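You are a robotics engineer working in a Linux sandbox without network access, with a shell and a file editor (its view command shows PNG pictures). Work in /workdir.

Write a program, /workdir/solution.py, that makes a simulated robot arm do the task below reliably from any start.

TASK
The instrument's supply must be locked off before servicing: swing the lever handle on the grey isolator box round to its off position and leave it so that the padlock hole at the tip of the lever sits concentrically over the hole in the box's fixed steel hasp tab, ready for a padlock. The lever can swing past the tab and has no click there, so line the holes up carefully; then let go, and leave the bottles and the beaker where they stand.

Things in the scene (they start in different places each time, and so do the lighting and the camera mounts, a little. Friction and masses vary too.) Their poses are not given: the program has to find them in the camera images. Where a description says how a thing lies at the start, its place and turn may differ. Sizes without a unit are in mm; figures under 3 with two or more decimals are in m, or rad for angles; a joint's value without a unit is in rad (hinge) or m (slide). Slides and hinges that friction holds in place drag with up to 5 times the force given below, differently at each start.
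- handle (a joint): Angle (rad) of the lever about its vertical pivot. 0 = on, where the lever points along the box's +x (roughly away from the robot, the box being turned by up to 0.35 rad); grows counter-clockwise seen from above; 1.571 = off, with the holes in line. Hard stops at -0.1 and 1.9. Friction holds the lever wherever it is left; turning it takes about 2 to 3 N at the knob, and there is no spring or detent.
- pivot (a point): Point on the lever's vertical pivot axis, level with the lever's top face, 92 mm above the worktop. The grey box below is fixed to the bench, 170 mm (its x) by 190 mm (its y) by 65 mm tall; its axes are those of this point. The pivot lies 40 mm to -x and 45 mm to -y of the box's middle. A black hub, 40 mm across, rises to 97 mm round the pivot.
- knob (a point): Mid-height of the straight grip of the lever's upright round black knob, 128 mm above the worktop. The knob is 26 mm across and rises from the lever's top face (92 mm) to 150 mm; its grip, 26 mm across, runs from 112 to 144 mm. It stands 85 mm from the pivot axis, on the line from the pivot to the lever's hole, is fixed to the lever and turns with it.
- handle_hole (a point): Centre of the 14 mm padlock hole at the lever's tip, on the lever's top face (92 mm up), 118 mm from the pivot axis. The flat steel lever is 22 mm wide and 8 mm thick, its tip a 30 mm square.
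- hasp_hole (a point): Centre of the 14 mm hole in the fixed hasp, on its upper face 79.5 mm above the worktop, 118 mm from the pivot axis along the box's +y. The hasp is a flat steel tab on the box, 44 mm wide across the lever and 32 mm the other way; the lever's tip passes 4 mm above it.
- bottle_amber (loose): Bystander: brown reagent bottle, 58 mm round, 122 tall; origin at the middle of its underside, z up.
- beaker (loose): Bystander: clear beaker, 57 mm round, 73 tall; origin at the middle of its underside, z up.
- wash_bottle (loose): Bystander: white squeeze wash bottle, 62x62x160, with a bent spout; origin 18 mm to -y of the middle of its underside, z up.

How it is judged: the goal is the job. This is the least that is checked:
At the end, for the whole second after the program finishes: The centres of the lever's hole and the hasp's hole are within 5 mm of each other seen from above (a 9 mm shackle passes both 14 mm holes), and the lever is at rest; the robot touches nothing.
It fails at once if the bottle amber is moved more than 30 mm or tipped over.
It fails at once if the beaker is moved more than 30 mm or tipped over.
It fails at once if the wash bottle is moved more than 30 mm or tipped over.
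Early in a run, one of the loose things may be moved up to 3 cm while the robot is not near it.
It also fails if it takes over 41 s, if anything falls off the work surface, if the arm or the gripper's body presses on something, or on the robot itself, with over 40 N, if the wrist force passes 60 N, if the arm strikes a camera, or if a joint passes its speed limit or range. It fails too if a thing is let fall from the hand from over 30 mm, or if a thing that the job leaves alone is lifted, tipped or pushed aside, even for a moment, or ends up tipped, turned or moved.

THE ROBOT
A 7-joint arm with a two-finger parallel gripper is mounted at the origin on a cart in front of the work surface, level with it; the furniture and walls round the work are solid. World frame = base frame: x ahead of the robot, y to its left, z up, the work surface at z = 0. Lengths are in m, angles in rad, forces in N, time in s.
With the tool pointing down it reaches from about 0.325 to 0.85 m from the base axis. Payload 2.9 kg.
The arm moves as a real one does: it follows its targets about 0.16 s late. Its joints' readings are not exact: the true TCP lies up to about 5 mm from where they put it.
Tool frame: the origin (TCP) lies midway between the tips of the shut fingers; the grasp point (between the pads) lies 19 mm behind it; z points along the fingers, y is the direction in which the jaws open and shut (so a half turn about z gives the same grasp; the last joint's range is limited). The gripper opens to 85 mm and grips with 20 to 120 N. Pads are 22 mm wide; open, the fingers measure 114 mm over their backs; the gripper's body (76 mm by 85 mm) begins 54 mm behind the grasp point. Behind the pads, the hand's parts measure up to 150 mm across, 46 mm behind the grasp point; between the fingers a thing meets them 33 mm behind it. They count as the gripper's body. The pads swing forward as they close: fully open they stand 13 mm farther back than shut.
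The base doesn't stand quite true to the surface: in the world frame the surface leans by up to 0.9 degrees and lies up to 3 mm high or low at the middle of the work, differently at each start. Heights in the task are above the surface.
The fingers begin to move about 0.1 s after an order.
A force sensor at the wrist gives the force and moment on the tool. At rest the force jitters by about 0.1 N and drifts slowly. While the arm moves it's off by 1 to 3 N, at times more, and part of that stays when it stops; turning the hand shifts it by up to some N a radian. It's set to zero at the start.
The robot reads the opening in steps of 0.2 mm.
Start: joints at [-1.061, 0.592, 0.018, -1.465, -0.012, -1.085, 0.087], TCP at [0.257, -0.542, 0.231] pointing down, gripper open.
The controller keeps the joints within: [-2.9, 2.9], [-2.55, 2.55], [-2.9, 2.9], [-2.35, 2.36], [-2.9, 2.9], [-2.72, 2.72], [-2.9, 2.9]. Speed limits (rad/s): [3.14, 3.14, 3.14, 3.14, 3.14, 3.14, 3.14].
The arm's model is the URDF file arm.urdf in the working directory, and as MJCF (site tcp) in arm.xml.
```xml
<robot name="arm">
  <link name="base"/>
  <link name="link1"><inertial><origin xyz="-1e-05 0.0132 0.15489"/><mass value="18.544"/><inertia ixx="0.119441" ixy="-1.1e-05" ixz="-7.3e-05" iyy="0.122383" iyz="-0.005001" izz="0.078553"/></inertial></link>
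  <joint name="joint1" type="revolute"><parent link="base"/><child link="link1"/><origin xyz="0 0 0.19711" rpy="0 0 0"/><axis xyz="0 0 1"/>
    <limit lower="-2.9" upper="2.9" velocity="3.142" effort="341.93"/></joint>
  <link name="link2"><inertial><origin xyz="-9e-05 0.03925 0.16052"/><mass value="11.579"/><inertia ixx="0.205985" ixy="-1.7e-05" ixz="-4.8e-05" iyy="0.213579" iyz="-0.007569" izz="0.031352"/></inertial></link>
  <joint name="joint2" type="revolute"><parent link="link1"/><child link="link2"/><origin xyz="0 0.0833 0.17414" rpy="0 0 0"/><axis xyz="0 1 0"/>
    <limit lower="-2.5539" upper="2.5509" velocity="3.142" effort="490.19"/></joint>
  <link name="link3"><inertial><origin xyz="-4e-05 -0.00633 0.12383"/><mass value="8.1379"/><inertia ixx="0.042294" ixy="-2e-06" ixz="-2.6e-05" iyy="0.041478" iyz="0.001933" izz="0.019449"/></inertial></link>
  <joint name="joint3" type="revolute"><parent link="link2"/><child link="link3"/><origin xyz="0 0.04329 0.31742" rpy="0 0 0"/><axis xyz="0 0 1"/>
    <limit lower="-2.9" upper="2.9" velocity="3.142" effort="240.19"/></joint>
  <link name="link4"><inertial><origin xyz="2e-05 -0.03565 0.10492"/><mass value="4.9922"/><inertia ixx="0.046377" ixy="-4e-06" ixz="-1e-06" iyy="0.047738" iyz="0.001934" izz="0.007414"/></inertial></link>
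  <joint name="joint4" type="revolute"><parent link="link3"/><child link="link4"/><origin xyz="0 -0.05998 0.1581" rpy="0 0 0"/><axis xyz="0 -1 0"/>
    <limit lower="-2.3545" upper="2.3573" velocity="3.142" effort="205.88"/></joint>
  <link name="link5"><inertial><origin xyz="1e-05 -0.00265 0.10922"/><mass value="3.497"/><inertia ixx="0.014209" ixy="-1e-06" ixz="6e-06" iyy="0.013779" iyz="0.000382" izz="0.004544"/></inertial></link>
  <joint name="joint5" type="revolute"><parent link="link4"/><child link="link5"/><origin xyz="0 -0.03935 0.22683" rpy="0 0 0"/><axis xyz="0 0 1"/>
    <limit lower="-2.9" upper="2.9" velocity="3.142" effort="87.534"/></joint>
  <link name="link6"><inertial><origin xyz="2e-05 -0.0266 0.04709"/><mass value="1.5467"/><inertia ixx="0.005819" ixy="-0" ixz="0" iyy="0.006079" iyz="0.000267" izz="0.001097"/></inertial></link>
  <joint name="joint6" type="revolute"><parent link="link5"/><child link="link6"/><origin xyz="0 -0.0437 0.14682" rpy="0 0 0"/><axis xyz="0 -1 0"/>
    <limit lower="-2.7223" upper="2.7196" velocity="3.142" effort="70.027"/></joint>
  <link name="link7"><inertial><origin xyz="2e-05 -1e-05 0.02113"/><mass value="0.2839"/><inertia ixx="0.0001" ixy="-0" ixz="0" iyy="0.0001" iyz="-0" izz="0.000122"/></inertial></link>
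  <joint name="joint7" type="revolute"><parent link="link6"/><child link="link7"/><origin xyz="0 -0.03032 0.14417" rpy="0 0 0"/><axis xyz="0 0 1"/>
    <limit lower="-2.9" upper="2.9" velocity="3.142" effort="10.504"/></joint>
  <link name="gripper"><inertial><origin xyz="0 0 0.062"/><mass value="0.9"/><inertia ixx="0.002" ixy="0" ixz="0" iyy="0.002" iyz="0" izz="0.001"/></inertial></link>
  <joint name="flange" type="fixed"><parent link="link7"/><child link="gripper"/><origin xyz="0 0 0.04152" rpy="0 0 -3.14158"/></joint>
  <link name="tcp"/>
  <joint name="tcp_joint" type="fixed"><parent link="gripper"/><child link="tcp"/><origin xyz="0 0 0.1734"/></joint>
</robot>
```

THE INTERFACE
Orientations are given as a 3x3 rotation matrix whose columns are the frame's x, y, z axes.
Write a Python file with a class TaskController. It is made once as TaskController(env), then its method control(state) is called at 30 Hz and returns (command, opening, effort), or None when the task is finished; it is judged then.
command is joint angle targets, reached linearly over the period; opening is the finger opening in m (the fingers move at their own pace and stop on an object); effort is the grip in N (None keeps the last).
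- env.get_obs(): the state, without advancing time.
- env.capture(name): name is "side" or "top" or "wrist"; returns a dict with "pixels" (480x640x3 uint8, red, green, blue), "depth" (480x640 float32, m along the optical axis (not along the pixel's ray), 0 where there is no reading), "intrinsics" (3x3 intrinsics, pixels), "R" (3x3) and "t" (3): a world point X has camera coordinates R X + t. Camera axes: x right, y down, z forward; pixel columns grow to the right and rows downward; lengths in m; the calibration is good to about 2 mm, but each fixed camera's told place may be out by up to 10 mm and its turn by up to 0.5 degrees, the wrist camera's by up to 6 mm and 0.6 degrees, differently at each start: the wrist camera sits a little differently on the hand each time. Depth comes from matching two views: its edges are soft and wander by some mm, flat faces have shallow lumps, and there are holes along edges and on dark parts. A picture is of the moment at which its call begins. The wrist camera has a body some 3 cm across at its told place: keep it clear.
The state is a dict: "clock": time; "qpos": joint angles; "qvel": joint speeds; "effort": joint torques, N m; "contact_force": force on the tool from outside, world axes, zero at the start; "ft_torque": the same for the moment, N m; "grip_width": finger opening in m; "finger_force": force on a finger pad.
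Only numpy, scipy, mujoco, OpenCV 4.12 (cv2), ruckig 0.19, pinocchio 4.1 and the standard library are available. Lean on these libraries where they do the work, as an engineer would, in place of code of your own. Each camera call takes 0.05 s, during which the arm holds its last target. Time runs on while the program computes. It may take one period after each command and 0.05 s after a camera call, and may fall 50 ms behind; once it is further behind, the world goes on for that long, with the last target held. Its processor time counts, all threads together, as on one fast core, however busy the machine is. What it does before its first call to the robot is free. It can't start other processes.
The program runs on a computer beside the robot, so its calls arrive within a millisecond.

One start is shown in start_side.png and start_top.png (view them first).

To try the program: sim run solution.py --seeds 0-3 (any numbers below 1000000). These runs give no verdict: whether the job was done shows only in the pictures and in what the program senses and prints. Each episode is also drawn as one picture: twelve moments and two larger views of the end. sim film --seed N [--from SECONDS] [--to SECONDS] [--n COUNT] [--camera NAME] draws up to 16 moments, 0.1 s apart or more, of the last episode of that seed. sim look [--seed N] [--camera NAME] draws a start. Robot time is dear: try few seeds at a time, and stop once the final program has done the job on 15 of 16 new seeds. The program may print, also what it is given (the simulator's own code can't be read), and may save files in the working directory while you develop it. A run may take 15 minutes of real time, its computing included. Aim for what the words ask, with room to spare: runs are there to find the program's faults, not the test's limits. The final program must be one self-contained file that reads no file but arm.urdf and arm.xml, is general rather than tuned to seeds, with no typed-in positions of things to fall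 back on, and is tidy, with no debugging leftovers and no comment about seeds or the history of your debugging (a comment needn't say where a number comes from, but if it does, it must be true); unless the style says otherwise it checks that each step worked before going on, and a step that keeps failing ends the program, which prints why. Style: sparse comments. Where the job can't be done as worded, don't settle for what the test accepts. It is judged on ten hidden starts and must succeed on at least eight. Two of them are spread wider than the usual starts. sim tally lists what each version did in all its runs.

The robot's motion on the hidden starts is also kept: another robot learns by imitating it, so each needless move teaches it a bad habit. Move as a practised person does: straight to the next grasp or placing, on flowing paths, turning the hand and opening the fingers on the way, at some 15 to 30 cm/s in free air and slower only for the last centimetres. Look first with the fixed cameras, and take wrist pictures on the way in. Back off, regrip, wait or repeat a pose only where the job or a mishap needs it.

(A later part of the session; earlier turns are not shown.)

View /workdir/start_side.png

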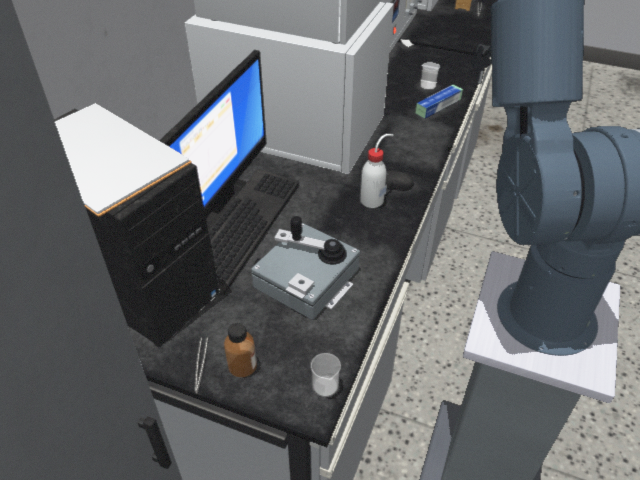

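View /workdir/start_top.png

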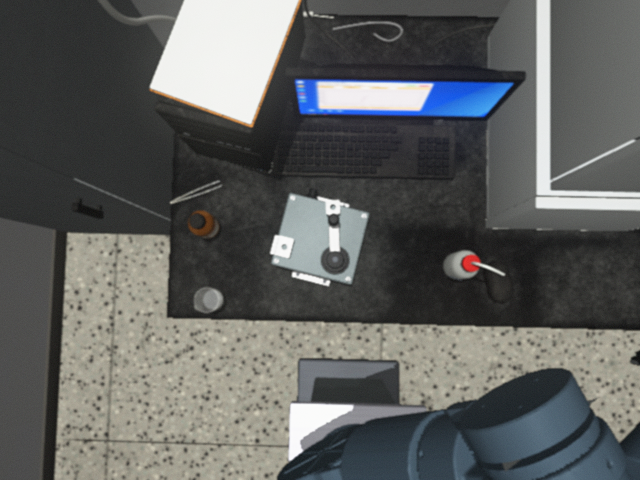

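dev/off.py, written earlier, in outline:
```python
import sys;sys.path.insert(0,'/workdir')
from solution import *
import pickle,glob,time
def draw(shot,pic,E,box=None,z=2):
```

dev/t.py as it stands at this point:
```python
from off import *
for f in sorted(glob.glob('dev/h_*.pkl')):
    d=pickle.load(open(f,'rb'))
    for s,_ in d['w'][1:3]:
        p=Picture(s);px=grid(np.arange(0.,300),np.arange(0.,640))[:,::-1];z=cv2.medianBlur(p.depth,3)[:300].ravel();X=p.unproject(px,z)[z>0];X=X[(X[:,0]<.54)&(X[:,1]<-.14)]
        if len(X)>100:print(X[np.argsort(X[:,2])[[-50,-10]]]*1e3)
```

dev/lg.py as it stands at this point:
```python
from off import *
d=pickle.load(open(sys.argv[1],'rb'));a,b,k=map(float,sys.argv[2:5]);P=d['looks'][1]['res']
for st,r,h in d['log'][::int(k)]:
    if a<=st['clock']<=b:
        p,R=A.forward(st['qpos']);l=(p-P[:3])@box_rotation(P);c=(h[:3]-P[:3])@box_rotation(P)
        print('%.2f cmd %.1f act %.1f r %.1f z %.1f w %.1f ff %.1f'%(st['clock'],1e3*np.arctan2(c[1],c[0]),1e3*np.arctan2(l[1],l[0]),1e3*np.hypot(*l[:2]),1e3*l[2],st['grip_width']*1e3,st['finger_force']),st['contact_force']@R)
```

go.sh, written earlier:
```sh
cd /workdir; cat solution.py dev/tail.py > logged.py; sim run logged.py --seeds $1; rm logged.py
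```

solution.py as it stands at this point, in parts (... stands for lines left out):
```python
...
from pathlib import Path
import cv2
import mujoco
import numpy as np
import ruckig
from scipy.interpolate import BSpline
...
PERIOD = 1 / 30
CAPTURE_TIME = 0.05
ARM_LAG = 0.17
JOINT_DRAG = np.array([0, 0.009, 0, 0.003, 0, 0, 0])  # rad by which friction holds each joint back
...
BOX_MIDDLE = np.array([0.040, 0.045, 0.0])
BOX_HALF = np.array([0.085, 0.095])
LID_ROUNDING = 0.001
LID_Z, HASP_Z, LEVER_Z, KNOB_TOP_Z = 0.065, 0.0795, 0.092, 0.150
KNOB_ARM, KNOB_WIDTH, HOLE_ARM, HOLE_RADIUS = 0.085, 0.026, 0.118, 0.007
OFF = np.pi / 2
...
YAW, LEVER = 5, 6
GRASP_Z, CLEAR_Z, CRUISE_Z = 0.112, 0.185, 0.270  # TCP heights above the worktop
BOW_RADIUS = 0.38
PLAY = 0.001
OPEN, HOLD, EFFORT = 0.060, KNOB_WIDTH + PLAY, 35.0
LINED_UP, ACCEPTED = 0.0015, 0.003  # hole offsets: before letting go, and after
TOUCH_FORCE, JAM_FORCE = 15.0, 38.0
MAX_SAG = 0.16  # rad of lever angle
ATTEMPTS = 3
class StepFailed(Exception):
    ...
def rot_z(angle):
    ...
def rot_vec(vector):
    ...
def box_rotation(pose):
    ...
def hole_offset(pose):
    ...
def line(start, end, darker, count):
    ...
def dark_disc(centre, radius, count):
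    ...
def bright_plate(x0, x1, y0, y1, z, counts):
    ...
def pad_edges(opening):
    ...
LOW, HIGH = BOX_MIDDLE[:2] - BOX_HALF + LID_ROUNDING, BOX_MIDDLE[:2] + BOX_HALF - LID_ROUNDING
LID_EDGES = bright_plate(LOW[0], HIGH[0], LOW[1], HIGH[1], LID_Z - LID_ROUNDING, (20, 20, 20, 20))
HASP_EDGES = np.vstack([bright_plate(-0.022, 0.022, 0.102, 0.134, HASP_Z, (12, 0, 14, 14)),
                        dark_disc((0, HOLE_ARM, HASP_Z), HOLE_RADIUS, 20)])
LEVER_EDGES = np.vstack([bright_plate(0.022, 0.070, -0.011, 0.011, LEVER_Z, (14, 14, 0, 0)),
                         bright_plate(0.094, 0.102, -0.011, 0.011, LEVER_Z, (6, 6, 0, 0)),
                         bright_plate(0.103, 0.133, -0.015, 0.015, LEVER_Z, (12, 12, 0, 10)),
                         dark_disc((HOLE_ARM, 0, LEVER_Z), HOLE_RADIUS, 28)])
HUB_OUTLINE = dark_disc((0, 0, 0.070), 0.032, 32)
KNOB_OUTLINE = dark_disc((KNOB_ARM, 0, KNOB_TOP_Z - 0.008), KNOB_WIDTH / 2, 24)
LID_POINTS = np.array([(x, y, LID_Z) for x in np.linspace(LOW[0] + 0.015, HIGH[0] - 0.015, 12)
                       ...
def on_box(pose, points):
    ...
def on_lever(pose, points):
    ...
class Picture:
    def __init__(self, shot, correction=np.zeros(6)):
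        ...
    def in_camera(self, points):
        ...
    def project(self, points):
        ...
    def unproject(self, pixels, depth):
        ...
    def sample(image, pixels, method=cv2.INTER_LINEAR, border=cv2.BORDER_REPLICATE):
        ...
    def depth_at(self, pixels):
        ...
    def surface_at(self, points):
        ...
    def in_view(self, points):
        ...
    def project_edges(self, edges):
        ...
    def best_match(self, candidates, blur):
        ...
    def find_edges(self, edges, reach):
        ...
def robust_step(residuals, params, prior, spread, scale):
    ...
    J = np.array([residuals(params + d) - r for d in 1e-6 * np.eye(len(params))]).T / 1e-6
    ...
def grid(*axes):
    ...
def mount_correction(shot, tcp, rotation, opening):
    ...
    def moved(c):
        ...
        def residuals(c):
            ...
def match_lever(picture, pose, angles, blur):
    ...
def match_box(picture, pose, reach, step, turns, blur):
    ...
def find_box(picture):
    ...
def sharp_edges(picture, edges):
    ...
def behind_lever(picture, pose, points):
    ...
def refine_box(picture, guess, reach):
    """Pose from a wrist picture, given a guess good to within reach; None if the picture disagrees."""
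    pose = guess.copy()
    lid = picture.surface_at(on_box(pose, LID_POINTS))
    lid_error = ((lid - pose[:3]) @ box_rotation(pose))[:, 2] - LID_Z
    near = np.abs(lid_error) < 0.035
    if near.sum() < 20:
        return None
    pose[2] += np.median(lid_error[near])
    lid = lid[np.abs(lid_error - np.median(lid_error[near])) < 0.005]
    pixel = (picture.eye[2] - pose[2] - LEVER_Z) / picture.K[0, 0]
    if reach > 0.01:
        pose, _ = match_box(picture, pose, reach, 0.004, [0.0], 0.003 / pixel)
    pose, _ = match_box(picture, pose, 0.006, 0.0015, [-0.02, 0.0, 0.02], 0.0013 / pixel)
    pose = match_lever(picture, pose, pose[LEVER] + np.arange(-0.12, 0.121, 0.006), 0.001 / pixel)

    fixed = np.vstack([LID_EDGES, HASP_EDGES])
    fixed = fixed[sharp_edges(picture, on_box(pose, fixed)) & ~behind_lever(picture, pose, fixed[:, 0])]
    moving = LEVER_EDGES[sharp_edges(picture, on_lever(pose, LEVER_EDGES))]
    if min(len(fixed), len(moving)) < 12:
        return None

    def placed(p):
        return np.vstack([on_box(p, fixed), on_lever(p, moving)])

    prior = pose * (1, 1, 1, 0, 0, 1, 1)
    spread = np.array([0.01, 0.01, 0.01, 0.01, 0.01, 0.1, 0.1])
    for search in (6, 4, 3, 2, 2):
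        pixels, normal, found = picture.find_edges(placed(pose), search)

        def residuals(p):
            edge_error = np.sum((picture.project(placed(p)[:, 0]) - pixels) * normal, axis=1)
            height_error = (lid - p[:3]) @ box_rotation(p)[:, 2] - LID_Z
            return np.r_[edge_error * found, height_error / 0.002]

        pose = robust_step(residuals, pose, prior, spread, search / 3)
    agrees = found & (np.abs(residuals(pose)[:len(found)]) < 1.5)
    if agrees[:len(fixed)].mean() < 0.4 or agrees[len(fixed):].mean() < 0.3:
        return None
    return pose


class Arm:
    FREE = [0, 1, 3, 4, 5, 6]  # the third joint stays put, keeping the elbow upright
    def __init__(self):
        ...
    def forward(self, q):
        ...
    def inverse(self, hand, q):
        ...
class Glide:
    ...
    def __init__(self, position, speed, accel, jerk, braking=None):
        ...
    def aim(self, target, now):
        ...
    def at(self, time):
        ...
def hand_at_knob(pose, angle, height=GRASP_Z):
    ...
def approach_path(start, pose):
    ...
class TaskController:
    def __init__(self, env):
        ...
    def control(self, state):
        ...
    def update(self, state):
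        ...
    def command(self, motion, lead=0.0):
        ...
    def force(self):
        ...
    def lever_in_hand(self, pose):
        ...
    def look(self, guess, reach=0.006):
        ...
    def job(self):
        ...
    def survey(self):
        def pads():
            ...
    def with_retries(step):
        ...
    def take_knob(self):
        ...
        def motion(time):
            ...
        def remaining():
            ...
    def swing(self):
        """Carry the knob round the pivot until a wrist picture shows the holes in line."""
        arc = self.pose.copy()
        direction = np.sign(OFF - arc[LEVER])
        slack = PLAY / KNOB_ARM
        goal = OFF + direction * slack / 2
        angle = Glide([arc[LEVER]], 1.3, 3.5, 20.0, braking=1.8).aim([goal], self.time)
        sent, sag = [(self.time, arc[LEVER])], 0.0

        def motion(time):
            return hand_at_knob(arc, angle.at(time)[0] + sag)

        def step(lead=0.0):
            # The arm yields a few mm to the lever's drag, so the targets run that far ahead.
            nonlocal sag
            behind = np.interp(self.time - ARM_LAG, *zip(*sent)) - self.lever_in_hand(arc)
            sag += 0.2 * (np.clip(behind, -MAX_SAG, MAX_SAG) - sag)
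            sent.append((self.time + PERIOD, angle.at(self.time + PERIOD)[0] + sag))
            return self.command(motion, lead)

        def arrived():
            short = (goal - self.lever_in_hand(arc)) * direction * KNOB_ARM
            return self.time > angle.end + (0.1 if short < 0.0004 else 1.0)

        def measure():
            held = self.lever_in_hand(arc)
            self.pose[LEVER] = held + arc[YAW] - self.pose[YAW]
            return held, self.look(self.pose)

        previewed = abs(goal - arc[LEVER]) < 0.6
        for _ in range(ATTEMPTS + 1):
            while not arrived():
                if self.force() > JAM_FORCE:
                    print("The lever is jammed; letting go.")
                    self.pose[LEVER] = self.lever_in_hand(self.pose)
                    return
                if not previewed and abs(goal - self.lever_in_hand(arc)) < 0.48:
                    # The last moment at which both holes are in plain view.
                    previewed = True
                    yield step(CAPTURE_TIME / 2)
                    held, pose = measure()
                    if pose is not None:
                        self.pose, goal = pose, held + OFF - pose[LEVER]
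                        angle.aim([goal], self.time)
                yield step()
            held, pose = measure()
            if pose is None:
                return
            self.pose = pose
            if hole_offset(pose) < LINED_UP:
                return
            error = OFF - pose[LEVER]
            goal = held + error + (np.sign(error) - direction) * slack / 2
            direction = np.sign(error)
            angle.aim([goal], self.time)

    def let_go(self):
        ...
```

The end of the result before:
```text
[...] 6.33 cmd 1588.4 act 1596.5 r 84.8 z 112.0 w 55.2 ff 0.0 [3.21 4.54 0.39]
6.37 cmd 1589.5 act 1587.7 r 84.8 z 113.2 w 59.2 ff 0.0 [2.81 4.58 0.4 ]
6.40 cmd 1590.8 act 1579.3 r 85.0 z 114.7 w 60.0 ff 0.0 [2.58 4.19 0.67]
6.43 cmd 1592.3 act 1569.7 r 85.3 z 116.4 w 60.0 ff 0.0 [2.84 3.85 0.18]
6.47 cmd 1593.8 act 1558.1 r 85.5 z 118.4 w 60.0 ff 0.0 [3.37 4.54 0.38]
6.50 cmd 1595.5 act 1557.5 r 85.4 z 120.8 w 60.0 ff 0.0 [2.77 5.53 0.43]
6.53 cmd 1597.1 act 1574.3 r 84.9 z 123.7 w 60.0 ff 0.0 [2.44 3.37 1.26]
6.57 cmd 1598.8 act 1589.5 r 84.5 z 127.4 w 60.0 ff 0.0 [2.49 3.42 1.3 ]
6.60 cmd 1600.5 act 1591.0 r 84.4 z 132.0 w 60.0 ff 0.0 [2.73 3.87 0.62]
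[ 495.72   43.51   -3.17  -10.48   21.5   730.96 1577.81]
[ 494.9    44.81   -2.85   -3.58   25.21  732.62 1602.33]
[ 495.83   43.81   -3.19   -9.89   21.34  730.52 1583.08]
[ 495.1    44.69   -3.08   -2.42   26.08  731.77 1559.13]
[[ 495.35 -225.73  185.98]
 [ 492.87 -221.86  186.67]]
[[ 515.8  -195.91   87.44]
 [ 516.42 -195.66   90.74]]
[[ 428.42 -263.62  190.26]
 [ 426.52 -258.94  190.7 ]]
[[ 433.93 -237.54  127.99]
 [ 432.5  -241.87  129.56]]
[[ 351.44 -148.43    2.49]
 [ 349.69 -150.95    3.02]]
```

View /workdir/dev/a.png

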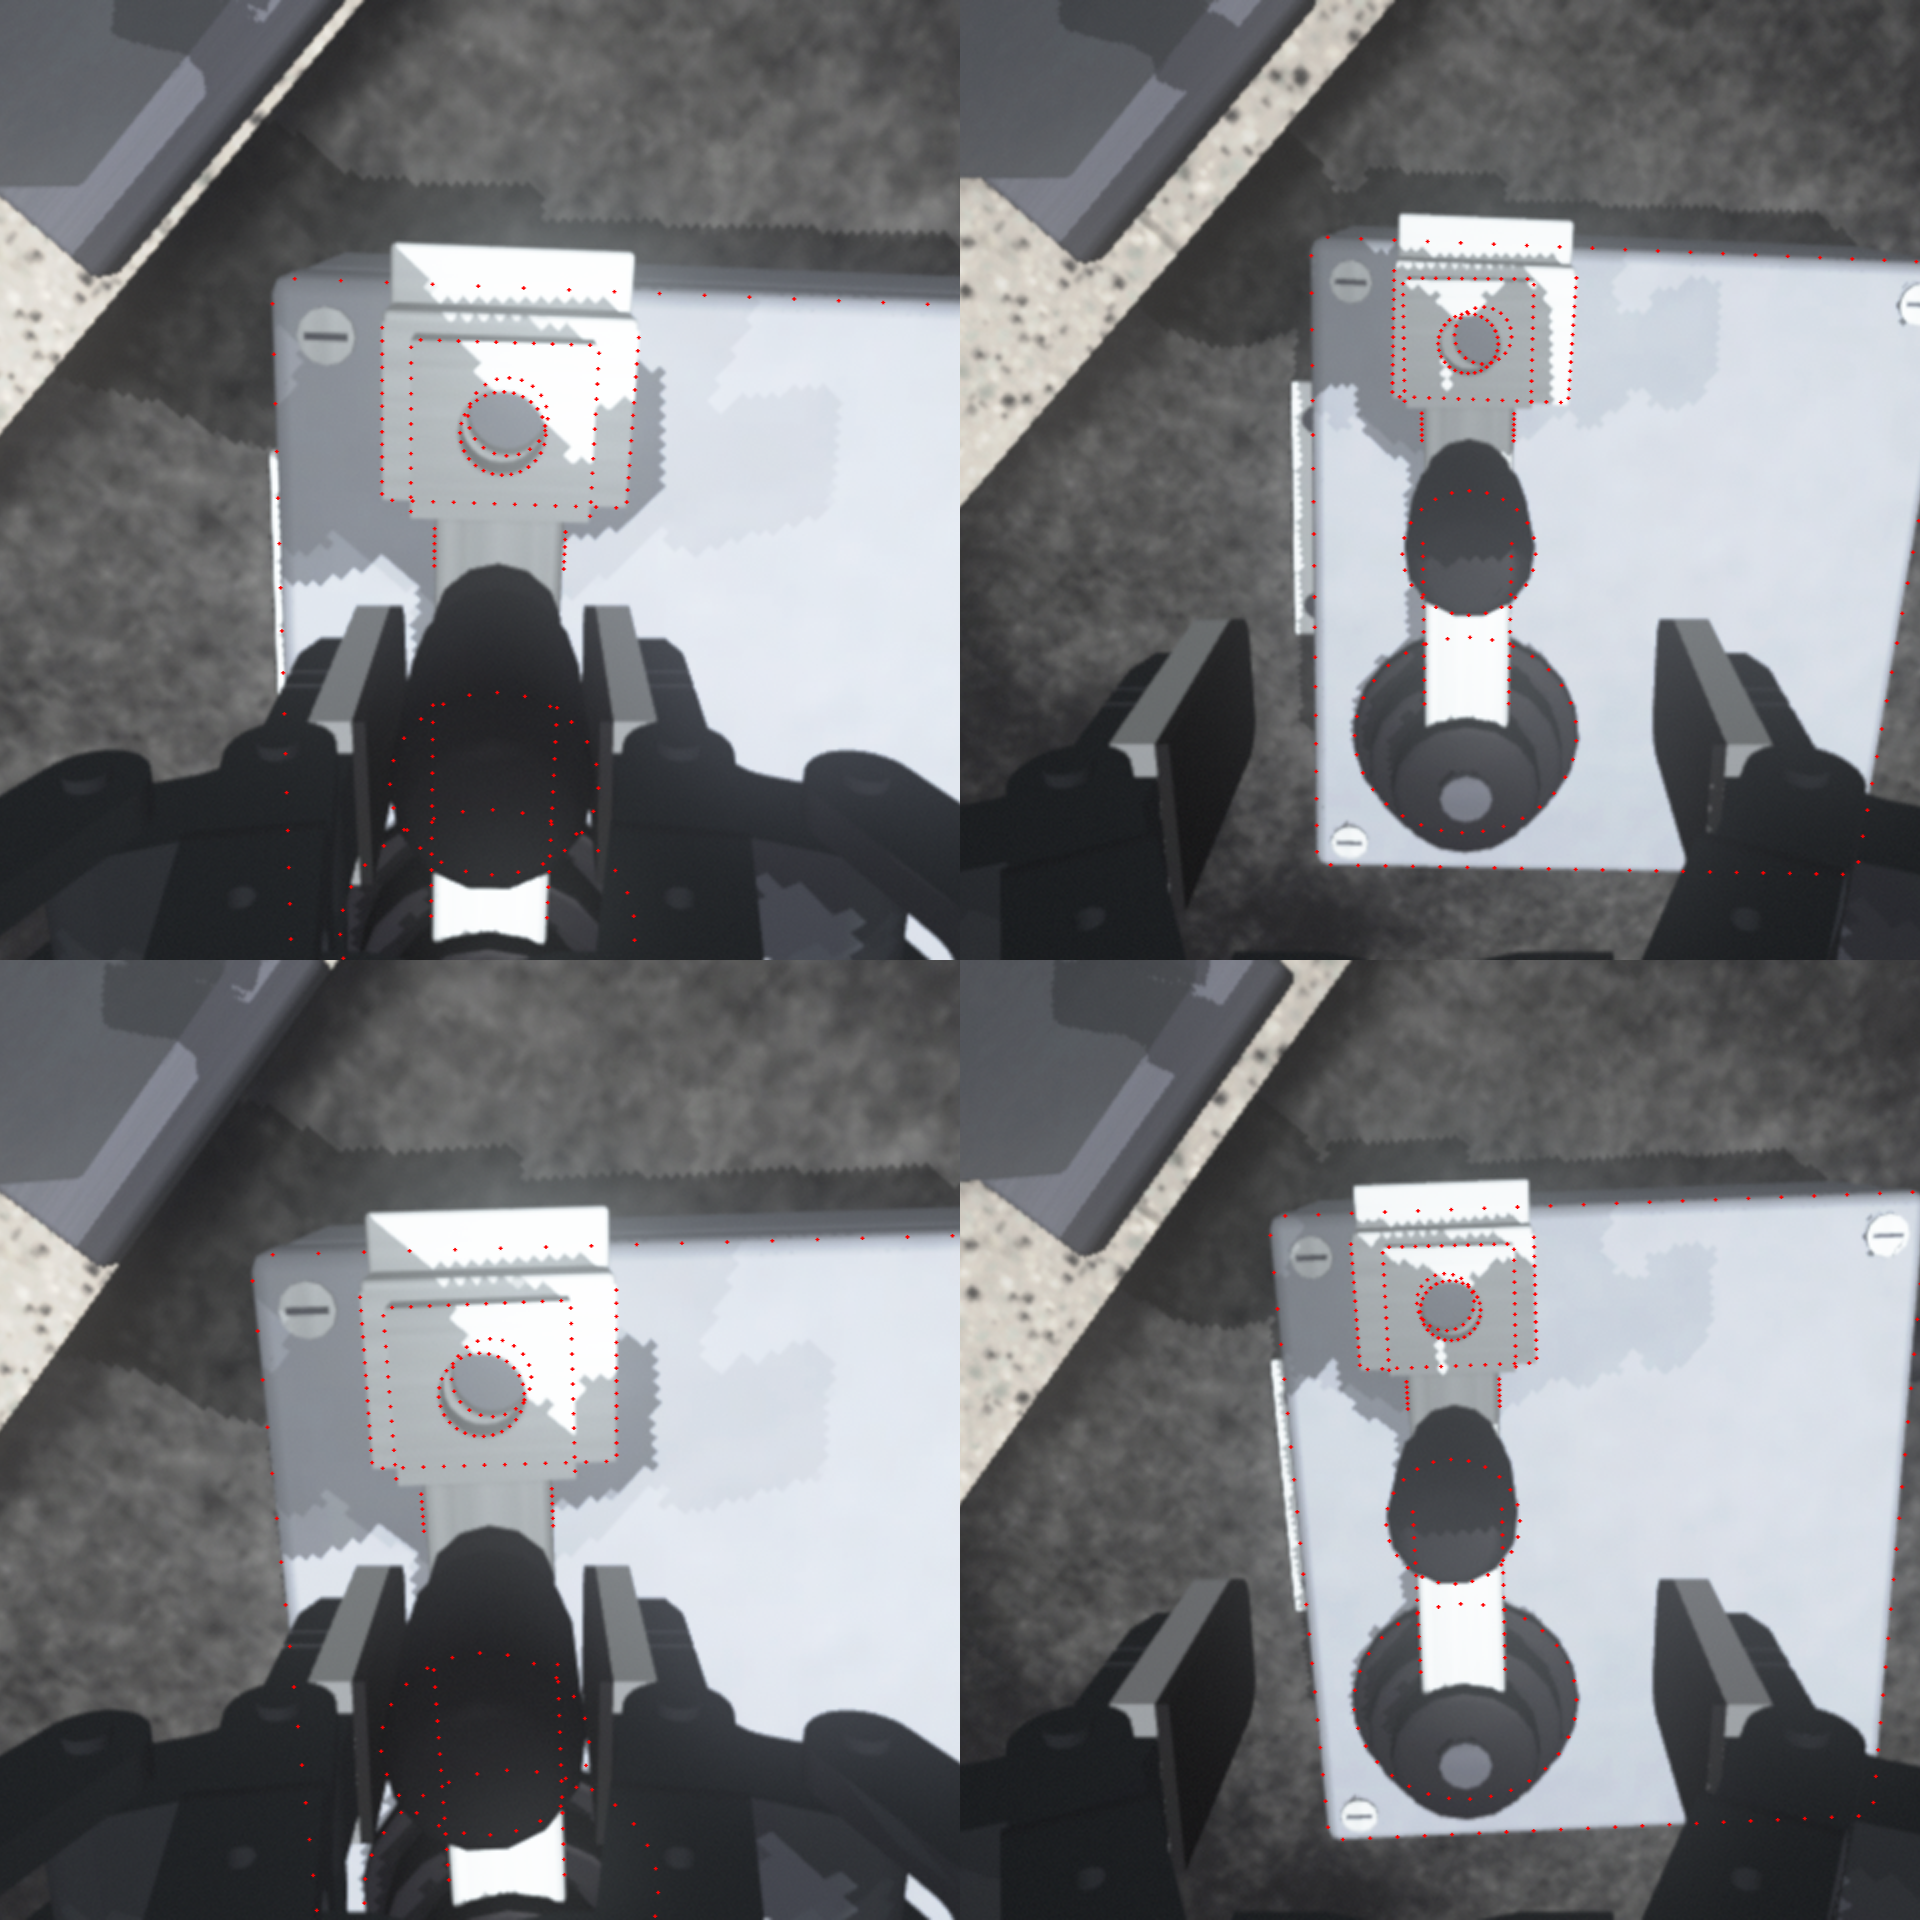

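```bash
cd /workdir; cat > dev/t.py <<'E'
from off import *
np.set_printoptions(precision=0)
for f in sorted(glob.glob('dev/r_*.pkl')):
    d=pickle.load(open(f,'rb'));P=d['looks'][1]['res'];L=d['log']
    def ang(p): l=(p-P[:3])@box_rotation(P);return np.arctan2(l[1],l[0])
    t=np.array([s['clock'] for s,_,_ in L]);a=np.array([ang(A.forward(s['qpos'])[0]) for s,_,_ in L]);c=np.array([ang(h[:3]) for *_,h in L]);T=d['looks'][3]['t']
    F=[(s['contact_force']@A.forward(s['qpos'])[1])[1] for s,_,_ in L]
    ts=T+np.array([-.7,-.6,-.5,-.4,-.3,-.2,-.1,0,.1,.17]);print(f,1e3*(np.interp(ts-.2,t,c)-np.interp(ts,t,a)),1e3*(np.interp(ts,t,a)-np.interp(T,t,a)),'F %.1f'%(np.interp(T,t,F)-np.interp(T+.6,t,F)))
E
python dev/t.py
```

```text
dev/r_-0.0075.pkl [37.  6. 10. 18. 24. 26. 26. 26. 25. 25.] [-205. -130.  -74.  -39.  -20.  -12.   -5.    0.    3.    4.] F 7.2
dev/r_-0.0779.pkl [-6. 35.  1.  4.  8. 12. 14. 10. 12. 13.] [-267. -185. -111.  -57.  -22.   -3.   -0.    0.    0.   -0.] F 4.9
dev/r_0.0359.pkl [38.  6.  9. 19. 31. 37. 33. 32. 32. 31.] [-184. -110.  -55.  -23.  -14.  -12.   -8.    0.    4.    5.] F 8.0
dev/r_0.0447.pkl [-5. -6. 41. 18. 26. 31. 35. 28. 13. 10.] [-418. -304. -223. -154.  -96.  -50.  -22.    0.   21.   27.] F 5.0
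dev/r_0.0528.pkl [38.  7.  9. 15. 22. 27. 25. 25. 26. 26.] [-211. -133.  -73.  -34.  -14.   -8.   -4.    0.    2.    3.] F 7.7
dev/r_0.0569.pkl [46. 13. 16. 23. 31. 35. 32. 33. 32. 31.] [-185. -110.  -53.  -19.   -3.   -0.   -0.    0.    4.    5.] F 8.3
dev/r_0.0619.pkl [ -7.   3. -13.  -8.  -5.   0.   4.  -1.  -3.  -4.] [-264. -180. -106.  -53.  -18.   -2.   -2.    0.    7.    9.] F 3.1
dev/r_0.0927.pkl [12. 15. 22. 30. 34. 32. 34. 34. 34. 34.] [-130.  -72.  -36.  -18.  -13.   -7.   -2.    0.    2.    3.] F 8.9
dev/r_0.1157.pkl [-13.  29.  -3.  -1.   5.  12.  18.  10.   5.   1.] [-327. -236. -153.  -88.  -44.  -20.  -11.    0.   11.   17.] F 5.9
dev/r_0.1929.pkl [66. 33. 35. 43. 47. 52. 48. 50. 45. 44.] [-174. -101.  -47.  -17.   -1.    0.    0.    0.    7.    8.] F 7.4
```

```bash
cd /workdir; python - <<'E'
s=open('/workdir/solution.py').read()
a=s.index("        sent, sag = [");b=s.index("        def measure():")
s=s[:a]+'''        sag = 0.0  # the arm yields a few mm to the lever's drag, so the targets run ahead by this
        trail = [(self.time, arc[LEVER], sag, self.lever_in_hand(arc))]

        def earlier(delay):
            """Target angle, sag and hand angle some time ago."""
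            times, *columns = zip(*trail)
            return [np.interp(self.time - delay, times, column) for column in columns]

        def speed():
            return (self.lever_in_hand(arc) - earlier(0.1)[2]) / 0.1

        def motion(time):
            return hand_at_knob(arc, angle.at(time)[0] + sag)

        def step(lead=0.0):
            nonlocal sag
            held = self.lever_in_hand(arc)
            trail.append((self.time, angle.at(self.time)[0] + sag, sag, held))
            if self.time < angle.end:
                # Only half: the servos make up their own friction's share as they stop.
                wanted = 0.5 * (earlier(ARM_LAG)[0] - held)
            else:
                wanted = earlier(ARM_LAG + PERIOD)[1] + goal - held - 0.25 * speed()
            sag += 0.25 * (np.clip(wanted, -MAX_SAG, MAX_SAG) - sag)
            return self.command(motion, lead)

        def arrived():
            short = (goal - self.lever_in_hand(arc)) * direction
            settled = short < 0.005 and abs(speed()) < 0.03
            return self.time > angle.end + (ARM_LAG if settled else 1.5)

'''+s[b:]
s=s.replace("agrees[len(fixed):].mean() < 0.3","agrees[len(fixed):].mean() < 0.25")
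open('/workdir/solution.py','w').write(s)
E
mkdir -p dev/old; mv dev/r_* dev/old; sh dev/go.sh 8-9 | grep -v drawn;sh dev/go.sh 1 | grep -v drawn; for f in dev/r_*; do python dev/lg.py $f 5.3 7.6 2 | cut -c1-75; echo; done
```

```text
seed 8: ran (9.17 s, 0.06 s of it while the program computed)
  peaks (forces smoothed over 0.04 s; joint_speed as a share of its limit): {'wrist_N': 8.27, 'joint_speed': 0.36}
  printed:
    look 2.99 [458.8, 116.5, -5.8, -3.0, 10.6, 277.6, 473.0]
    look 3.38 [459.1, 115.7, -4.6, -9.4, 14.3, 277.1, 466.5]
    look 5.19 [459.7, 117.3, -4.2, 1.6, 13.3, 278.3, 1151.8]
    look 6.61 [459.9, 117.2, -4.0, -2.9, 8.4, 272.7, 1573.7]
    look 7.79 [460.6, 115.7, -4.2, -10.7, 3.0, 270.4, 1585.8]
    Lever off: the holes are 1.8 mm apart.
    /workdir/dev/r_0.1157.pkl [-1.9  1.2 -0.9 -0.   2.3  2.4]
seed 9: ran (9.28 s, 0.07 s of it while the program computed)
  peaks (forces smoothed over 0.04 s; joint_speed as a share of its limit): {'wrist_N': 6.49, 'joint_speed': 0.4}
  printed:
    look 2.90 [498.2, 45.4, -2.3, 0.8, 7.4, 737.4, 377.3]
    look 3.28 [498.4, 44.7, -3.2, 6.4, 8.1, 726.5, 390.6]
    look 5.13 [496.3, 44.6, -4.1, 0.2, 18.2, 737.5, 1136.2]
    look 6.72 [495.7, 43.1, -2.5, -14.3, 20.1, 728.9, 1581.2]
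    look 7.90 [495.0, 44.7, -3.1, -1.3, 25.4, 731.3, 1582.6]
    Lever off: the holes are 1.4 mm apart.
    /workdir/dev/r_0.0447.pkl [ 2.8  0.1 -1.5  0.9  1.   0.4]
2 run
seed 1: ran (9.32 s)
  peaks (forces smoothed over 0.04 s; joint_speed as a share of its limit): {'wrist_N': 11.08, 'joint_speed': 0.36}
  printed:
    look 3.13 [440.6, 192.4, -2.4, 0.0, 14.4, 292.2, 141.6]
    look 3.52 [441.2, 192.5, -2.2, -6.2, 15.8, 291.7, 139.1]
    look 5.60 [441.9, 193.6, -2.9, -3.8, 17.3, 293.1, 1159.7]
    look 6.75 [441.6, 193.6, -2.5, -7.5, 22.1, 292.7, 1573.2]
    look 7.93 [441.6, 192.9, -1.8, -9.3, 21.1, 291.7, 1573.1]
    Lever off: the holes are 0.3 mm apart.
    /workdir/dev/r_0.1929.pkl [-3.3  2.  -0.4 -0.  -0.8 -0.6]
1 run
5.32 cmd 1475.9 act 1315.6 r 85.0 z 113.8 w 27.0 ff 1.8 [-1.49  1.71  2.76]
5.38 cmd 1516.5 act 1367.3 r 85.4 z 114.0 w 27.0 ff 1.7 [-1.93  1.44  0.25]
5.45 cmd 1549.7 act 1413.0 r 86.4 z 114.0 w 27.0 ff 1.7 [-1.27  2.27 -0.2 ]
5.52 cmd 1574.6 act 1455.6 r 87.3 z 113.9 w 27.0 ff 1.7 [-0.89  1.27 -1.54]
5.58 cmd 1591.4 act 1490.4 r 88.1 z 113.6 w 27.0 ff 1.7 [-0.85  1.77 -1.93]
5.65 cmd 1599.9 act 1519.9 r 88.2 z 113.2 w 27.0 ff 1.9 [ 0.94  1.58 -3.87]
5.72 cmd 1602.8 act 1542.4 r 88.3 z 112.6 w 27.0 ff 1.9 [ 0.79  1.82 -3.76]
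5.78 cmd 1585.0 act 1557.5 r 88.4 z 111.9 w 27.0 ff 1.9 [ 2.01  2.35 -3.85]
5.85 cmd 1579.4 act 1569.7 r 88.2 z 111.7 w 27.0 ff 2.1 [ 5.34  2.55 -2.45]
5.92 cmd 1583.9 act 1572.9 r 87.7 z 111.5 w 27.0 ff 2.2 [ 5.92  2.77 -0.65]
5.98 cmd 1591.1 act 1576.3 r 87.5 z 111.5 w 27.0 ff 2.1 [ 5.92  2.65 -0.11]
6.05 cmd 1591.5 act 1576.3 r 87.4 z 111.5 w 27.0 ff 2.1 [ 6.03  2.86 -0.2 ]
6.12 cmd 1591.8 act 1577.0 r 87.3 z 111.5 w 27.0 ff 2.1 [ 5.95  2.56 -0.01]
6.18 cmd 1593.9 act 1577.6 r 87.2 z 111.5 w 27.0 ff 2.1 [ 5.99  2.59 -0.  ]
6.25 cmd 1597.4 act 1577.9 r 87.1 z 111.5 w 27.0 ff 2.1 [6.13 2.74 0.06]
6.32 cmd 1600.0 act 1578.2 r 87.1 z 111.5 w 27.0 ff 2.2 [ 6.09  2.87 -0.21]
6.38 cmd 1601.3 act 1578.4 r 87.1 z 111.5 w 27.0 ff 2.2 [ 6.44  2.64 -0.07]
6.45 cmd 1603.0 act 1578.8 r 87.0 z 111.5 w 27.0 ff 2.2 [ 6.34  2.81 -0.19]
6.52 cmd 1604.9 act 1579.4 r 86.9 z 111.5 w 27.0 ff 2.2 [ 6.25  3.09 -0.09]
6.58 cmd 1602.1 act 1584.5 r 87.0 z 111.4 w 27.0 ff 2.2 [ 5.63  2.95 -2.43]
6.65 cmd 1590.2 act 1591.6 r 86.9 z 111.3 w 27.0 ff 2.1 [ 5.02  2.47 -2.85]
6.72 cmd 1589.7 act 1592.2 r 86.9 z 111.3 w 27.0 ff 1.9 [ 4.47  2.39 -2.31]
6.83 cmd 1589.7 act 1592.8 r 86.9 z 111.2 w 27.0 ff 2.1 [ 5.42  2.76 -1.96]
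6.90 cmd 1589.7 act 1594.3 r 86.8 z 111.2 w 27.0 ff 2.1 [ 5.51  2.6  -1.64]
6.97 cmd 1590.4 act 1610.6 r 86.4 z 111.0 w 35.3 ff 0.0 [ 1.88 -2.62  0.02]
7.03 cmd 1591.6 act 1604.0 r 86.2 z 111.1 w 45.3 ff 0.0 [ 1.84 -1.13 -0.02]
7.10 cmd 1592.9 act 1606.6 r 86.0 z 111.7 w 55.2 ff 0.0 [ 1.85 -2.24  0.82]
7.17 cmd 1594.2 act 1589.8 r 85.2 z 114.2 w 60.0 ff 0.0 [ 1.71 -1.66  0.3 ]
7.23 cmd 1595.6 act 1571.8 r 84.6 z 117.7 w 60.0 ff 0.0 [ 1.71 -1.03  1.03]
7.30 cmd 1597.0 act 1579.0 r 84.7 z 123.5 w 60.0 ff 0.0 [ 1.8  -2.23  1.04]
7.37 cmd 1598.3 act 1579.2 r 84.6 z 132.4 w 60.0 ff 0.0 [ 1.15 -2.67  1.11]
7.43 cmd 1599.7 act 1569.1 r 84.0 z 143.4 w 60.0 ff 0.0 [ 1.61 -1.73  0.25]
7.50 cmd 1601.0 act 1566.1 r 83.8 z 155.3 w 60.0 ff 0.0 [ 1.77 -2.23  0.54]
7.57 cmd 1602.2 act 1565.4 r 83.6 z 167.0 w 60.0 ff 0.0 [ 2.3  -1.87 -0.25]

5.31 cmd 1417.8 act 1250.7 r 84.5 z 112.6 w 27.0 ff 2.6 [2.16 8.16 5.1 ]
5.38 cmd 1463.3 act 1314.8 r 84.7 z 112.9 w 27.0 ff 2.5 [0.51 7.97 4.75]
5.44 cmd 1502.1 act 1369.9 r 84.7 z 112.9 w 27.0 ff 2.5 [0.47 8.7  4.22]
5.51 cmd 1532.2 act 1423.3 r 84.7 z 112.9 w 27.0 ff 2.4 [0.36 8.5  4.11]
5.58 cmd 1553.8 act 1468.2 r 84.7 z 112.8 w 27.0 ff 2.4 [-0.24  8.2   2.47]
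5.64 cmd 1567.6 act 1504.1 r 84.7 z 112.8 w 27.0 ff 2.3 [-0.32  8.22  0.33]
5.71 cmd 1573.9 act 1529.6 r 84.7 z 112.6 w 27.0 ff 2.3 [-0.51  8.31 -3.06]
5.78 cmd 1575.0 act 1546.2 r 85.0 z 112.1 w 27.0 ff 2.3 [ 0.61  8.76 -4.05]
5.84 cmd 1576.0 act 1554.9 r 85.3 z 111.5 w 27.0 ff 2.3 [ 1.11  8.78 -3.95]
5.91 cmd 1575.1 act 1558.4 r 85.2 z 111.4 w 27.0 ff 2.3 [ 1.05  8.71 -4.33]
5.97 cmd 1572.1 act 1563.3 r 85.3 z 111.2 w 27.0 ff 2.4 [ 1.96  9.3  -4.63]
6.04 cmd 1567.5 act 1567.8 r 85.3 z 111.1 w 27.0 ff 2.5 [ 2.83  8.85 -5.12]
6.11 cmd 1570.4 act 1568.1 r 85.3 z 111.1 w 27.0 ff 2.4 [ 2.83  8.83 -5.38]
6.17 cmd 1574.6 act 1568.1 r 85.3 z 111.1 w 27.0 ff 2.4 [ 2.97  9.03 -5.16]
6.24 cmd 1575.3 act 1568.1 r 85.3 z 111.1 w 27.0 ff 2.4 [ 2.89  8.78 -5.19]
6.31 cmd 1574.4 act 1568.2 r 85.3 z 111.1 w 27.0 ff 2.4 [ 2.87  9.07 -5.05]
6.38 cmd 1575.5 act 1568.2 r 85.3 z 111.1 w 27.0 ff 2.4 [ 3.04  8.81 -5.28]
6.44 cmd 1577.7 act 1568.1 r 85.3 z 111.1 w 27.0 ff 2.4 [ 2.99  8.98 -5.14]
6.51 cmd 1579.0 act 1568.1 r 85.3 z 111.1 w 27.0 ff 2.4 [ 2.74  9.1  -5.22]
6.58 cmd 1579.5 act 1568.2 r 85.3 z 111.1 w 27.0 ff 2.4 [ 2.74  9.09 -5.09]
6.64 cmd 1579.8 act 1568.8 r 85.3 z 111.2 w 27.0 ff 2.5 [ 2.61  9.34 -2.22]
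6.76 cmd 1579.8 act 1581.2 r 85.3 z 111.3 w 27.0 ff 2.6 [ 4.82  9.41 -0.08]
6.83 cmd 1580.1 act 1594.4 r 85.0 z 111.1 w 30.5 ff 0.0 [ 3.25  4.42 -0.22]
6.89 cmd 1581.5 act 1601.8 r 84.6 z 110.8 w 40.3 ff 0.0 [ 2.55  4.49 -0.24]
6.96 cmd 1583.4 act 1602.5 r 84.9 z 111.1 w 50.2 ff 0.0 [3.06 3.82 0.36]
7.03 cmd 1585.8 act 1588.2 r 84.9 z 113.1 w 59.2 ff 0.0 [2.92 4.49 0.27]
7.09 cmd 1588.9 act 1569.7 r 85.4 z 116.4 w 60.0 ff 0.0 [3.1  3.81 0.43]
7.16 cmd 1592.4 act 1556.0 r 85.6 z 120.8 w 60.0 ff 0.0 [3.16 5.46 0.69]
7.22 cmd 1596.0 act 1585.4 r 84.7 z 127.4 w 60.0 ff 0.0 [2.95 2.86 1.56]
7.29 cmd 1599.5 act 1581.3 r 84.6 z 137.4 w 60.0 ff 0.0 [2.64 4.63 1.41]
7.36 cmd 1602.6 act 1569.2 r 84.6 z 149.1 w 60.0 ff 0.0 [3.16 4.22 0.87]
7.42 cmd 1605.1 act 1566.6 r 84.3 z 161.2 w 60.0 ff 0.0 [2.92 3.49 0.1 ]
7.49 cmd 1607.0 act 1564.5 r 84.1 z 172.5 w 60.0 ff 0.0 [ 3.29  3.98 -1.62]
7.56 cmd 1608.5 act 1563.5 r 83.9 z 181.5 w 60.0 ff 0.0 [ 3.14  4.21 -0.87]

5.33 cmd 1058.1 act 763.0 r 83.2 z 110.9 w 27.0 ff 3.8 [6.73 5.28 6.28]
5.40 cmd 1143.2 act 851.4 r 83.2 z 111.0 w 27.0 ff 3.8 [6.65 5.58 6.72]
5.47 cmd 1223.1 act 939.2 r 83.1 z 111.1 w 27.0 ff 3.8 [7.35 5.55 6.34]
5.53 cmd 1294.9 act 1026.6 r 83.0 z 111.3 w 27.0 ff 3.8 [7.36 6.16 5.79]
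5.60 cmd 1381.5 act 1111.6 r 83.0 z 111.4 w 27.0 ff 3.7 [7.78 5.64 6.47]
5.72 cmd 1452.9 act 1248.5 r 82.9 z 111.6 w 27.0 ff 3.7 [7.51 5.3  6.92]
5.78 cmd 1495.1 act 1314.4 r 82.8 z 111.8 w 27.0 ff 3.5 [6.93 5.58 6.35]
5.85 cmd 1530.8 act 1368.2 r 82.7 z 111.9 w 27.0 ff 3.5 [6.86 5.83 5.66]
5.92 cmd 1558.1 act 1420.5 r 82.7 z 111.8 w 27.0 ff 3.5 [6.94 5.17 5.22]
5.98 cmd 1577.1 act 1462.7 r 82.7 z 111.8 w 27.0 ff 3.5 [6.51 4.8  3.29]
6.05 cmd 1588.5 act 1496.3 r 82.7 z 111.7 w 27.0 ff 3.4 [ 6.36  5.77 -0.03]
6.12 cmd 1592.6 act 1519.2 r 82.6 z 111.6 w 27.0 ff 3.4 [ 6.47  5.65 -4.56]
6.18 cmd 1590.6 act 1532.5 r 82.5 z 111.2 w 27.0 ff 3.3 [ 5.01  5.54 -7.06]
6.25 cmd 1586.3 act 1541.8 r 82.5 z 110.6 w 27.0 ff 3.2 [ 4.42  5.12 -6.48]
6.32 cmd 1585.7 act 1542.2 r 82.4 z 110.7 w 27.0 ff 3.1 [ 3.54  4.95 -3.63]
6.38 cmd 1590.3 act 1542.1 r 82.4 z 110.6 w 27.0 ff 2.9 [ 3.84  4.73 -5.27]
6.45 cmd 1596.1 act 1542.1 r 82.5 z 110.6 w 27.0 ff 3.1 [ 3.39  4.97 -4.52]
6.52 cmd 1600.3 act 1542.0 r 82.4 z 110.6 w 27.0 ff 3.0 [ 3.39  4.76 -4.88]
6.58 cmd 1601.9 act 1543.8 r 82.4 z 110.6 w 27.0 ff 3.2 [ 4.3   5.44 -7.14]
6.65 cmd 1593.2 act 1553.0 r 82.4 z 110.3 w 27.0 ff 3.3 [ 5.39  5.46 -6.77]
6.72 cmd 1584.8 act 1558.3 r 82.3 z 110.1 w 27.0 ff 3.4 [ 6.48  5.58 -6.17]
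6.78 cmd 1586.5 act 1558.6 r 82.3 z 110.1 w 27.0 ff 3.4 [ 6.31  5.66 -5.36]
6.90 cmd 1586.5 act 1558.8 r 82.3 z 110.1 w 27.0 ff 3.2 [ 6.83  5.38 -5.43]
6.97 cmd 1586.3 act 1576.4 r 81.8 z 109.7 w 30.5 ff 0.0 [ 4.75 -1.05 -1.31]
7.03 cmd 1585.6 act 1581.3 r 81.4 z 109.1 w 40.3 ff 0.0 [ 3.96 -0.49 -0.1 ]
7.10 cmd 1585.4 act 1582.6 r 82.1 z 109.7 w 50.2 ff 0.0 [ 3.77 -1.72 -0.41]
7.17 cmd 1585.8 act 1575.9 r 83.3 z 111.0 w 59.2 ff 0.0 [ 4.7  -1.05  0.49]
7.23 cmd 1586.9 act 1557.1 r 84.1 z 114.8 w 60.0 ff 0.0 [ 3.45 -1.46  0.24]
7.30 cmd 1588.4 act 1559.1 r 84.4 z 119.6 w 60.0 ff 0.0 [ 4.16 -0.54  0.75]
7.37 cmd 1590.0 act 1586.9 r 83.1 z 126.9 w 60.0 ff 0.0 [ 3.64 -2.52  0.31]
7.43 cmd 1591.5 act 1574.6 r 83.4 z 137.4 w 60.0 ff 0.0 [ 4.03 -0.9  -0.27]
7.50 cmd 1592.6 act 1559.6 r 83.8 z 149.3 w 60.0 ff 0.0 [ 3.98 -0.9  -0.97]
7.57 cmd 1593.1 act 1556.5 r 83.6 z 161.3 w 60.0 ff 0.0 [ 3.79 -1.71 -0.28]
```

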